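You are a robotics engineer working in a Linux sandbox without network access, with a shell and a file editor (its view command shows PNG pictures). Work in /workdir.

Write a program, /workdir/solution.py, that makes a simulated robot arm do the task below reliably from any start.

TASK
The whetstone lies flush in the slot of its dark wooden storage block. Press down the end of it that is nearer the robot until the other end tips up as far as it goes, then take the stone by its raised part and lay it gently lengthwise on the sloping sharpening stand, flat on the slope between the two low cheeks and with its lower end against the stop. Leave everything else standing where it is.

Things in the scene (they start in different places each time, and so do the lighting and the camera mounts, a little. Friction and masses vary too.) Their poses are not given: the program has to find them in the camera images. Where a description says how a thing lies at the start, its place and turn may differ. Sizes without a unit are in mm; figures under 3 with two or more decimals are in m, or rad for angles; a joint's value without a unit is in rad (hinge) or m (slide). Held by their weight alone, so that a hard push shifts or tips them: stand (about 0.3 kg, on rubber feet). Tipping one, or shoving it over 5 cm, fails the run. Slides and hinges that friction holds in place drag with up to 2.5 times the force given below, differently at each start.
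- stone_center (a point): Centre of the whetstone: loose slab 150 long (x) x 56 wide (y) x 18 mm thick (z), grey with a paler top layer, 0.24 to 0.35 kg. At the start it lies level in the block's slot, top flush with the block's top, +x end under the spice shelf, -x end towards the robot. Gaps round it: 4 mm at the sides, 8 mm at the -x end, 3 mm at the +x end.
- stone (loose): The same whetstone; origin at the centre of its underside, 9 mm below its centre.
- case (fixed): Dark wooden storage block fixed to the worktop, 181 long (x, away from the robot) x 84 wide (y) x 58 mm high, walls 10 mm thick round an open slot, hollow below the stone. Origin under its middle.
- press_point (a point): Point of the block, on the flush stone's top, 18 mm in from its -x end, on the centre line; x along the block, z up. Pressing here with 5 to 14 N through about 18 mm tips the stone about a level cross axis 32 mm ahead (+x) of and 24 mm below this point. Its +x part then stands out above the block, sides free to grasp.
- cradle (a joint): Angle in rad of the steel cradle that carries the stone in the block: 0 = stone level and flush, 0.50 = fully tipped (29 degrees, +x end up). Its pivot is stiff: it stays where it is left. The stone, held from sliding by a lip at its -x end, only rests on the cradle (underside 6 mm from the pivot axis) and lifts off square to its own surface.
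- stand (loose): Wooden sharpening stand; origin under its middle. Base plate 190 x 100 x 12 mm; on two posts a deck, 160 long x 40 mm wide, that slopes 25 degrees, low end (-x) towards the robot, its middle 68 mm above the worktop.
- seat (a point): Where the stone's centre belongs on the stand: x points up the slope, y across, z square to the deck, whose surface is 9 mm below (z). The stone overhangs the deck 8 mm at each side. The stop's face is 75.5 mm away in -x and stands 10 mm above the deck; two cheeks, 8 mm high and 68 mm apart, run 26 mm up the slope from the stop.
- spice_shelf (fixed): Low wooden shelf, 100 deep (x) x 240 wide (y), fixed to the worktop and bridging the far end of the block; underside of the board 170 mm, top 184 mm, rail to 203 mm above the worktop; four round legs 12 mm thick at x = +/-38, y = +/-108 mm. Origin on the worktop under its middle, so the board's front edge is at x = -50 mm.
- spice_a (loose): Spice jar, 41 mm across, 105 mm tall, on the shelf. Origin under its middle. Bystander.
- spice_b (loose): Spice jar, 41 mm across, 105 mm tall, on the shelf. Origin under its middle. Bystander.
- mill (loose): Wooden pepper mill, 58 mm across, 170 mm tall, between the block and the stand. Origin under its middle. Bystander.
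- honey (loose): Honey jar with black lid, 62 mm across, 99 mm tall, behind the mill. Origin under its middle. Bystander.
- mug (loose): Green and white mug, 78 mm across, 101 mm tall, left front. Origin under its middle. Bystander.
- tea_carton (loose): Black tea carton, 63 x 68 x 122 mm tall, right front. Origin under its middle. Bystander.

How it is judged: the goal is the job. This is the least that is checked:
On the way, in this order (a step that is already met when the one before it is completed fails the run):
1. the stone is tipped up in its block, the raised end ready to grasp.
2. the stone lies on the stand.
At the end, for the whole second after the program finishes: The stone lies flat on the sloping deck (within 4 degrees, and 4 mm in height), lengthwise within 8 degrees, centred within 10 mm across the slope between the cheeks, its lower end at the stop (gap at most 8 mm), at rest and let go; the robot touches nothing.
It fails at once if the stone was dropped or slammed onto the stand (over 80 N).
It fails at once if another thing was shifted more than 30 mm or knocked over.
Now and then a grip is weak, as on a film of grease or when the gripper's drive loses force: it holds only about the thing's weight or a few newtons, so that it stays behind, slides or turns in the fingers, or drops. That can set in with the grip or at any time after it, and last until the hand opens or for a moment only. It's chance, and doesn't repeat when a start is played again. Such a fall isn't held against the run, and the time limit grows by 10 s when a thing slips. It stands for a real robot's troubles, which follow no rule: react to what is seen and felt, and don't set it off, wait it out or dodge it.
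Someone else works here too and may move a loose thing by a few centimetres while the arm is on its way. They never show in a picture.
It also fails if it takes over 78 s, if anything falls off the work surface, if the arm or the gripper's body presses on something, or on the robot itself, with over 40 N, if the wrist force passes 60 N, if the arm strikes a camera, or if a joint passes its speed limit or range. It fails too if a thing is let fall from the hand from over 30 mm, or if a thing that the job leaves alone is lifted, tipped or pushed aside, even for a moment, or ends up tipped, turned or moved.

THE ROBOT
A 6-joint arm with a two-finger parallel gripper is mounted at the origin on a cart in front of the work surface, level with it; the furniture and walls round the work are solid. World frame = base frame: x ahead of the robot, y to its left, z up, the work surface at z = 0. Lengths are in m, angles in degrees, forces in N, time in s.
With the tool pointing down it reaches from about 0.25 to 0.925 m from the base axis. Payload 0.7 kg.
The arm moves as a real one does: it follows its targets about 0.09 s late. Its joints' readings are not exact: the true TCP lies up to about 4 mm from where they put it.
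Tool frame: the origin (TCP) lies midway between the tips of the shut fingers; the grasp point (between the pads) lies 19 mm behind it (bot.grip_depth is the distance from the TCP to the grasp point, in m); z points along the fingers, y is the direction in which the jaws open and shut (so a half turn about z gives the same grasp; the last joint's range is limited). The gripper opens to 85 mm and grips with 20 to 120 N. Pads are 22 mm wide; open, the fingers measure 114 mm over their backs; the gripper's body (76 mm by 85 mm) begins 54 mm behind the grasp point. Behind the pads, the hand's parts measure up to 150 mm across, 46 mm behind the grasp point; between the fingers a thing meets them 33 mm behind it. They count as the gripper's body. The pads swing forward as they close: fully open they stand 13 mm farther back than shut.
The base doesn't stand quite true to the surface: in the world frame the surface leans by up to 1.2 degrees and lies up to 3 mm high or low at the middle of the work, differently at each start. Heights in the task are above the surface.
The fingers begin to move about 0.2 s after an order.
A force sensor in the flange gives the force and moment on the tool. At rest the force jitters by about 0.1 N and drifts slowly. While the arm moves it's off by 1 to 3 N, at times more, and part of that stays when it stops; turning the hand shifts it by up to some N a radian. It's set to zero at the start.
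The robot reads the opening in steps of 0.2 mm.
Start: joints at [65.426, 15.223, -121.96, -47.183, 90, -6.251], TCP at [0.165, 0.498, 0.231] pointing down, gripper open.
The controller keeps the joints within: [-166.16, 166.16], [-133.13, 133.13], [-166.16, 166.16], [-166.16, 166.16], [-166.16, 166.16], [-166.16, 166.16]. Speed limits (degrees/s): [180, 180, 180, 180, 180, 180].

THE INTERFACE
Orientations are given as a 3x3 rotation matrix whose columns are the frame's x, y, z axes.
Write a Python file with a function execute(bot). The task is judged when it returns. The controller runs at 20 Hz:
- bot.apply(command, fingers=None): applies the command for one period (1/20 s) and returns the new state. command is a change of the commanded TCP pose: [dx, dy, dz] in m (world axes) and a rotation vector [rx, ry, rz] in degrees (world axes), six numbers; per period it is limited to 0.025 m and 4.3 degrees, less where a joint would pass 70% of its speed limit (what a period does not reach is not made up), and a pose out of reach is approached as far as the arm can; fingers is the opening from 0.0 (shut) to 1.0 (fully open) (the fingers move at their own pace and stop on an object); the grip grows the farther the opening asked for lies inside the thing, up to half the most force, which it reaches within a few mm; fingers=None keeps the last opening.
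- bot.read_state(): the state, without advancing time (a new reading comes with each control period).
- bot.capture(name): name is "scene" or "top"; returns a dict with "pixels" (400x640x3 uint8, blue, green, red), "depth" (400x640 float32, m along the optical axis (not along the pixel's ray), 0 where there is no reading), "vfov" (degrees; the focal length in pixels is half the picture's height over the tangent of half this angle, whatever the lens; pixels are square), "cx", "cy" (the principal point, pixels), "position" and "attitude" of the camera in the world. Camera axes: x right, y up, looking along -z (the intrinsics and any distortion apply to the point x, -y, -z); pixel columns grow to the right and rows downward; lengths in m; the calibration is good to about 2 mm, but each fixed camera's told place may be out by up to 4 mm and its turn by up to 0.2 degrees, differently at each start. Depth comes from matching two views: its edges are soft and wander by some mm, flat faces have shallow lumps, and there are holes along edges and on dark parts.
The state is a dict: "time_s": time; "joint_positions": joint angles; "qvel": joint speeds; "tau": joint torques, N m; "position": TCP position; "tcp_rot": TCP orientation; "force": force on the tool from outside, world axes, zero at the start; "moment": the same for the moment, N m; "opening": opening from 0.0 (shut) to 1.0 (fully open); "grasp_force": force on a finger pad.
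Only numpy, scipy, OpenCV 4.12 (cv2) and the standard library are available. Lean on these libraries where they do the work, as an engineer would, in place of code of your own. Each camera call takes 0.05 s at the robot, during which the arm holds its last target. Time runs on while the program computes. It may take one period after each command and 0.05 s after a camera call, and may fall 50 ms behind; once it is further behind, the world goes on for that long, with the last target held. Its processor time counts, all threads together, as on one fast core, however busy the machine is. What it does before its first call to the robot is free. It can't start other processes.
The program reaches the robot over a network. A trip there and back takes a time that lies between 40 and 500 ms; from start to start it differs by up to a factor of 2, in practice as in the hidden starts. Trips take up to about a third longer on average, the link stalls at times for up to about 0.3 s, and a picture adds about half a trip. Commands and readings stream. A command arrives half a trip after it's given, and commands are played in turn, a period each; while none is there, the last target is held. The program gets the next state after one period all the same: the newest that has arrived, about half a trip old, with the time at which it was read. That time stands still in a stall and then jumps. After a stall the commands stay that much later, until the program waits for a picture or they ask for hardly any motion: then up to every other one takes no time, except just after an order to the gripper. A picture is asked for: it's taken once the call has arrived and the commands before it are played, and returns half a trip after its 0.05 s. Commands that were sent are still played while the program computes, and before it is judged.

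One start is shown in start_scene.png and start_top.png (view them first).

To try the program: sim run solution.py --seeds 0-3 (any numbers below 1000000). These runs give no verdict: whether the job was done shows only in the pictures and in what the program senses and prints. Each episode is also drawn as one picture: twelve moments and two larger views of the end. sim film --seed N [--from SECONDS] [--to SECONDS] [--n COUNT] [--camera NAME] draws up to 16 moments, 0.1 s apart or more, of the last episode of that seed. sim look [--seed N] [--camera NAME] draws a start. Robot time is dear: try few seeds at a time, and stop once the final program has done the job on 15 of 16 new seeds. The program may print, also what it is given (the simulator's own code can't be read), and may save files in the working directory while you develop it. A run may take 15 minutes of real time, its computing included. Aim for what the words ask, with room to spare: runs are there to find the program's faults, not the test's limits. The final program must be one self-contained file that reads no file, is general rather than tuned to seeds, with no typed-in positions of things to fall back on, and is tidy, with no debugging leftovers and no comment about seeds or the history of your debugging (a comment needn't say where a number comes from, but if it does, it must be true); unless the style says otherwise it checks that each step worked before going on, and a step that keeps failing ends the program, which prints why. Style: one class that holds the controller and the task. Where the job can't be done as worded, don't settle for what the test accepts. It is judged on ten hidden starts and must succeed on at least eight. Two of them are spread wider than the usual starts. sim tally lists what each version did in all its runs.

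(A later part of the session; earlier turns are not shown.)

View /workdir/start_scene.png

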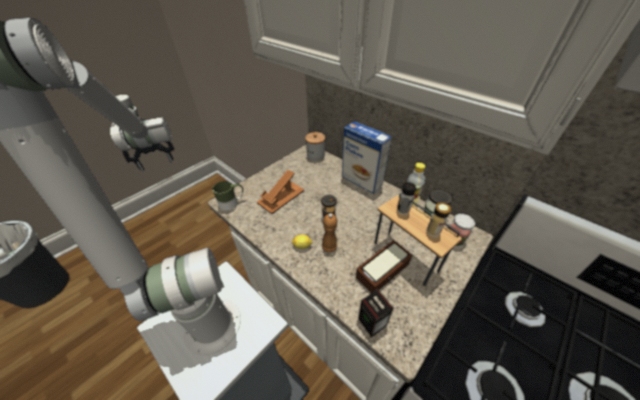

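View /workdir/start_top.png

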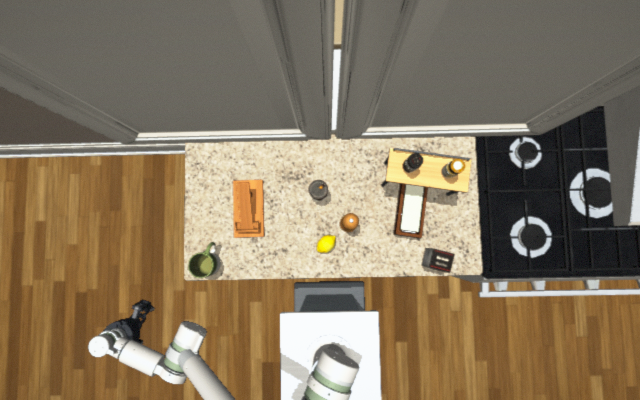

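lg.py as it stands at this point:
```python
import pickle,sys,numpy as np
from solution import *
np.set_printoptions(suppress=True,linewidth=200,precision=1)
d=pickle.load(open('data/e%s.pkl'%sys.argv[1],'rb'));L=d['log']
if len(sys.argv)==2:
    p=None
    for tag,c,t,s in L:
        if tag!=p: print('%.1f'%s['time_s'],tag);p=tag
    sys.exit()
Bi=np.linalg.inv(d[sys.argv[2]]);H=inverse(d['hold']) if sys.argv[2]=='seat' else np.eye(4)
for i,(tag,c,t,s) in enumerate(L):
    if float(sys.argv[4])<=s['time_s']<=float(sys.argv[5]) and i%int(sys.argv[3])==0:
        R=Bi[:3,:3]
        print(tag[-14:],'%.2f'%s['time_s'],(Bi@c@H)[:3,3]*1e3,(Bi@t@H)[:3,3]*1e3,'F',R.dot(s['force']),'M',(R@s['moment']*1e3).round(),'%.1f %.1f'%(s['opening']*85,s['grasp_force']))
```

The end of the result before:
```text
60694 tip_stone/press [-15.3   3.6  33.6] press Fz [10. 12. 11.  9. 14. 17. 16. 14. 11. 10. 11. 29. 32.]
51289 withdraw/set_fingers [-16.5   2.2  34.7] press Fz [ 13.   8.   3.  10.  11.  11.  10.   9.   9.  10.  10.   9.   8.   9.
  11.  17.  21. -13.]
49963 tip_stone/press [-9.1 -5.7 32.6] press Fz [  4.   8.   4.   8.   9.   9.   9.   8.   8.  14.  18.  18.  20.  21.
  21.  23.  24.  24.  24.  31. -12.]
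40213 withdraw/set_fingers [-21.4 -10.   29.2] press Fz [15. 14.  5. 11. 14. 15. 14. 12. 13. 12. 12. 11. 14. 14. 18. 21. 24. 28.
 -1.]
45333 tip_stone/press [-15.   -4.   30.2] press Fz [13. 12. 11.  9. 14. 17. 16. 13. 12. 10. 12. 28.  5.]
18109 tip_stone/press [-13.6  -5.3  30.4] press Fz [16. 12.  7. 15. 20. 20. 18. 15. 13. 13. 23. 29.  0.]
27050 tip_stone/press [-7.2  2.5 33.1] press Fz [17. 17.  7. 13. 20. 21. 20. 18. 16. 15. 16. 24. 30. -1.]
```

```bash
cd /workdir; python3 lg.py 51289 seat 1 31.0 32.4|cut -c1-150;python3 lg.py 40213 seat 1 28.7 29.9|cut -c1-150; python3 lg.py 49963 B 3 5.5 9|cut -c1-150
```

```text
stand/set_down 31.02 [2.  0.  0.8] [1.6 0.1 3.2] F [ 2.1 -2.1 -2.9] M [-12. 267.  67.] 54.5 66.2
stand/set_down 31.08 [2.  0.  0.4] [1.8 0.2 2.7] F [ 2.1 -1.9 -3.1] M [ 15. 250.  61.] 54.5 66.2
stand/set_down 31.12 [2.  0.  0.1] [2.  0.3 2.3] F [ 2.  -1.6 -3.4] M [ -4. 251.  73.] 54.5 66.2
stand/set_down 31.18 [ 2.   0.  -0.2] [2.1 0.3 2. ] F [ 1.5 -2.  -3.1] M [ -9. 255.  74.] 54.5 66.1
stand/set_down 31.23 [ 2.1  0.  -0.5] [2.2 0.3 1.6] F [ 2.2 -2.6 -3. ] M [ -8. 249.  70.] 54.5 66.1
stand/set_down 31.27 [ 2.1  0.  -0.9] [2.2 0.3 1.2] F [ 2.5 -2.6 -2.8] M [-19. 246.  78.] 54.5 66.1
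stand/set_down 31.33 [ 2.1  0.  -1.2] [2.3 0.3 0.8] F [ 2.9 -2.6 -2.9] M [ -8. 245.  93.] 54.5 66.1
stand/set_down 31.38 [ 2.1  0.  -1.5] [2.3 0.3 0.5] F [ 2.8 -2.9 -2. ] M [ 11. 309.  79.] 54.5 66.1
stand/set_down 31.43 [ 2.1  0.  -1.8] [2.4 0.3 0.3] F [ 3.  -2.5 -1.1] M [ 34. 349.  54.] 54.5 66.1
stand/set_down 31.48 [ 2.1  0.  -2.2] [ 2.4  0.3 -0. ] F [ 3.  -2.4 -1.3] M [ 75. 411.  36.] 54.5 66.1
stand/set_down 31.53 [ 2.2  0.  -2.5] [ 2.4  0.2 -0.4] F [ 3.3 -1.9 -0.3] M [125. 483.   7.] 54.5 66.1
stand/set_down 31.58 [ 2.2  0.  -2.5] [ 2.5  0.2 -0.7] F [ 2.9 -1.4 -0.2] M [165. 544. -26.] 54.5 66.2
stand/set_down 31.63 [ 2.2  0.  -2.7] [ 2.5  0.2 -1. ] F [ 3.4 -1.3  0.5] M [199. 620. -46.] 54.5 66.3
stand/set_down 31.68 [ 2.3  0.  -2.9] [ 2.5  0.1 -1.1] F [1.4 1.3 9.9] M [ 866. 1138. -141.] 54.5 67.5
stand/set_down 31.73 [ 2.2  0.  -2.4] [ 2.6  0.  -1.1] F [ 0.7  2.6 14.8] M [1154. 1317. -202.] 54.5 68.1
stand/set_down 31.78 [ 2.2  0.  -2.4] [ 2.6 -0.1 -1.1] F [ 0.6  5.6 24.6] M [1733. 1370. -321.] 54.5 69.2
stand/set_down 31.82 [ 2.2  0.  -2.4] [ 2.9 -0.4 -1.2] F [ 1.3  5.8 31. ] M [1846. 1423. -418.] 54.5 70.0
aw/set_fingers 31.88 [ 2.2  0.  -2.4] [ 3.2 -1.1 -1.2] F [ 0.7  6.1 38. ] M [2086. 1562. -470.] 54.5 70.8
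aw/set_fingers 31.93 [ 2.2  0.  -2.4] [ 3.4 -1.4 -1.3] F [ 1.3  4.7 34.3] M [1745. 1351. -397.] 54.5 70.5
aw/set_fingers 31.98 [ 2.2  0.  -2.4] [ 3.4 -1.4 -1.3] F [ 0.9  4.5 34. ] M [1710. 1383. -388.] 54.5 70.5
aw/set_fingers 32.02 [ 2.2  0.  -2.4] [ 3.4 -1.4 -1.3] F [ 0.5  4.1 34.2] M [1599. 1536. -341.] 54.5 70.4
aw/set_fingers 32.08 [ 2.2  0.  -2.4] [ 3.4 -1.4 -1.3] F [-0.4  3.6 33.9] M [1550. 1599. -342.] 54.5 70.4
aw/set_fingers 32.13 [ 2.2  0.  -2.4] [ 3.4 -1.4 -1.3] F [-0.3  3.6 34.4] M [1531. 1615. -333.] 54.5 70.4
aw/set_fingers 32.18 [ 2.2  0.  -2.4] [ 3.2 -1.1 -1.7] F [ 3.2 -2.9 -1.5] M [  4. 144.  70.] 56.8 0.0
aw/set_fingers 32.23 [ 2.2  0.  -2.4] [ 3.  -0.7 -2. ] F [ 3.4 -2.3 -0.7] M [  4. 161.  94.] 63.9 0.0
aw/set_fingers 32.27 [ 2.2  0.  -2.4] [ 3.  -0.7 -2. ] F [ 3.7 -1.9 -0.6] M [  9. 174.  92.] 69.8 0.0
aw/set_fingers 32.33 [ 2.2  0.  -2.4] [ 3.1 -0.6 -2. ] F [ 4.2 -2.  -0.6] M [ -5. 148.  84.] 75.6 0.0
aw/set_fingers 32.38 [ 2.2  0.  -2.4] [ 3.1 -0.6 -2. ] F [ 3.9 -1.9 -0.6] M [  1. 143.  83.] 75.9 0.0
stand/set_down 28.73 [-3.  -0.4  4.9] [-4.2  0.6  6.9] F [-2.7 -6.5 -1.4] M [ 95. 285.  25.] 54.5 67.4
stand/set_down 28.78 [-3.  -0.4  4.5] [-3.7  0.5  6.6] F [-3.5 -6.8 -1.4] M [ 96. 283.  41.] 54.5 67.4
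stand/set_down 28.83 [-2.9 -0.4  4.2] [-3.3  0.3  6.3] F [-3.1 -6.9 -0.2] M [112. 287.  37.] 54.5 67.4
stand/set_down 28.89 [-2.9 -0.4  3.9] [-3.   0.2  5.8] F [-3.1 -6.7 -0.1] M [121. 276.  42.] 54.5 67.4
stand/set_down 28.94 [-2.9 -0.4  3.6] [-3.   0.1  5.4] F [-3.  -6.5  0.1] M [152. 328.  14.] 54.5 67.3
stand/set_down 28.98 [-2.9 -0.4  3.2] [-2.9  0.1  5. ] F [-3.4 -5.9  0.2] M [126. 444.  14.] 54.5 67.3
stand/set_down 29.02 [-2.9 -0.4  2.9] [-2.9  0.1  4.7] F [-3.4 -5.9  1.2] M [150. 537.   7.] 54.5 67.3
stand/set_down 29.09 [-2.9 -0.4  2.6] [-2.8  0.1  4.3] F [-2.9 -6.   1.7] M [137. 656.   2.] 54.5 67.4
stand/set_down 29.13 [-2.8 -0.4  2.6] [-2.8  0.1  4. ] F [-3.2 -5.7  2.3] M [103. 739.  -9.] 54.5 67.4
stand/set_down 29.19 [-2.8 -0.4  2.4] [-2.8  0.1  3.7] F [-3.7 -6.1  3. ] M [ 96. 844.  22.] 54.5 67.5
stand/set_down 29.23 [-2.8 -0.4  2.2] [-2.7  0.1  3.4] F [-2.7 -6.1  4.2] M [ 95. 841.  11.] 54.5 67.6
stand/set_down 29.29 [-2.7 -0.4  1.9] [-2.6  0.2  3.1] F [-5.3 -9.4 25. ] M [-821. 1720.  203.] 54.5 70.0
aw/set_fingers 29.33 [-2.7 -0.4  1.9] [-2.3  0.3  2.9] F [ -6.  -11.7  32.1] M [-1192.  1827.   310.] 54.5 70.8
aw/set_fingers 29.39 [-2.7 -0.4  1.9] [-2.   0.4  2.8] F [ -5.6 -13.   34.8] M [-1422.  1797.   407.] 54.5 71.2
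aw/set_fingers 29.44 [-2.7 -0.4  1.9] [-1.7  0.6  2.8] F [ -5.4 -12.3  33.5] M [-1402.  1689.   465.] 54.5 71.2
aw/set_fingers 29.48 [-2.7 -0.4  1.9] [-1.6  0.6  2.8] F [ -5.4 -12.1  32.5] M [-1366.  1611.   474.] 54.5 71.2
aw/set_fingers 29.54 [-2.7 -0.4  1.9] [-1.5  0.6  2.7] F [ -4.8 -12.4  32.9] M [-1414.  1616.   480.] 54.5 71.2
aw/set_fingers 29.59 [-2.7 -0.4  1.9] [-1.6  0.7  2.6] F [-1.9 -7.9 15.1] M [-549.  561.  198.] 55.0 42.7
aw/set_fingers 29.64 [-2.7 -0.4  1.9] [-2.6  0.3  1.8] F [-2.3 -7.1  1.2] M [ 45. 195.  25.] 61.5 0.0
aw/set_fingers 29.69 [-2.7 -0.4  1.9] [-2.7 -0.1  1.6] F [-1.3 -6.6  1.6] M [ 83. 183.  13.] 68.6 0.0
aw/set_fingers 29.73 [-2.7 -0.4  1.9] [-2.6 -0.2  1.6] F [-1.2 -6.3  1.6] M [ 88. 185.  15.] 74.2 0.0
aw/set_fingers 29.78 [-2.7 -0.4  1.9] [-2.5 -0.3  1.6] F [-1.4 -6.6  1.4] M [ 73. 182.  29.] 75.9 0.0
aw/set_fingers 29.84 [-2.7 -0.4  1.9] [-2.5 -0.3  1.6] F [-1.6 -6.2  1.3] M [ 82. 193.  22.] 76.1 0.0
aw/set_fingers 29.89 [-2.7 -0.4  1.9] [-2.5 -0.3  1.6] F [-1.3 -6.5  1.6] M [ 98. 185.  20.] 76.1 0.0
ip_stone/press 5.63 [-63.9   0.5  46.8] [-58.3   0.2  52.8] F [-3.4  1.1  9.3] M [497. 100.  20.] -0.0 4.3
ip_stone/press 5.79 [-64.8   0.5  44.8] [-59.5   0.   50.6] F [-3.9 -0.9  8.3] M [298.  19.  12.] -0.0 3.9
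ip_stone/press 5.93 [-65.4   0.5  42.8] [-60.5  -0.1  48.6] F [-3.  -0.6  8.5] M [231.  35.  10.] -0.0 3.8
ip_stone/press 6.08 [-65.5   0.5  40.8] [-61.   -0.1  46.9] F [-5.  -3.3 14.2] M [-219.  396.   11.] -0.0 7.5
ip_stone/press 6.23 [-65.9   0.5  38.8] [-60.9   0.   45.7] F [-6.6 -4.7 18.6] M [-421.  739.   13.] 0.0 10.2
ip_stone/press 6.39 [-66.3   0.5  38. ] [-60.9   0.1  43.9] F [-6.6 -4.7 18.9] M [-451.  722.   21.] 0.0 11.0
ip_stone/press 6.54 [-66.8   0.5  37.3] [-60.9   0.2  42.8] F [-6.1 -5.2 20.6] M [-557.  587.    9.] 0.0 11.8
ip_stone/press 6.69 [-67.2   0.5  36.5] [-60.9   0.3  42.4] F [-5.5 -5.6 21.6] M [-581.  471.   10.] 0.0 12.2
ip_stone/press 6.84 [-67.5   0.5  35.7] [-60.9   0.3  41.9] F [-4.8 -5.5 21.9] M [-628.  362.    7.] 0.0 12.7
ip_stone/press 6.99 [-67.8   0.5  34.9] [-60.9   0.4  41.4] F [-4.4 -5.6 23.5] M [-645.  266.    3.] 0.0 13.2
ip_stone/press 7.14 [-68.    0.5  34.1] [-60.9   0.4  40.9] F [-3.6 -5.8 24.3] M [-652.  186.    7.] 0.0 13.6
ip_stone/press 7.28 [-68.    0.5  33.3] [-60.8   0.5  40.3] F [-3.4 -5.7 24.5] M [-654.  151.    4.] 0.0 14.0
ip_stone/press 7.44 [-68.    0.5  32.5] [-60.8   0.5  39.6] F [-4.  -6.1 25. ] M [-621.  177.    9.] 0.0 14.3
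ip_stone/press 7.59 [-57.8   0.5  45.4] [-60.8   0.6  39.2] F [-6.  -8.2 31.3] M [-976.  716.    2.] 0.0 17.7
ip_stone/press 7.74 [-57.8   0.5  45.4] [-61.    0.2  39.6] F [  5.    5.2 -11.5] M [ 1419. -1735.   -41.] -0.0 11.8
feel_slot/move 7.78 [-57.8   0.3  47.2] [-61.   -0.2  40.5] F [-3.5 -3.2 -0.2] M [-72.  64. -20.] -0.0 0.1
feel_slot/move 8.04 [-57.8   0.   50. ] [-60.    0.1  43.2] F [-3.8 -2.4  0.3] M [-112.  143.  -29.] 0.0 0.0
e/probe/settle 8.19 [-57.8   0.   50. ] [-59.1   0.6  46.6] F [-3.6 -2.3 -0.8] M [-87. 145. -25.] 0.0 0.0
e/probe/settle 8.34 [-57.8   0.   50. ] [-58.4   0.8  50.3] F [-3.2 -3.4 -0.6] M [-120.  127.  -26.] 0.0 0.0
ot/probe/probe 8.49 [-59.   0.  50.] [-58.    0.4  50.6] F [-3.2 -3.7 -0.1] M [-149.  125.  -27.] 0.0 0.0
ot/probe/probe 8.63 [-60.8   0.   50. ] [-57.9   0.4  50.6] F [-3.7 -3.8 -0.1] M [-134.  131.  -28.] 0.0 0.0
ot/probe/probe 8.79 [-62.6   0.   50. ] [-57.9   0.4  50.9] F [-3.4 -3.4 -0.8] M [-129.  123.  -21.] 0.0 0.0
ot/probe/probe 8.94 [-64.4   0.   50. ] [-60.   -0.8  50.9] F [-4.2 -3.1 -0.7] M [-111.  146.  -21.] 0.0 0.0
```

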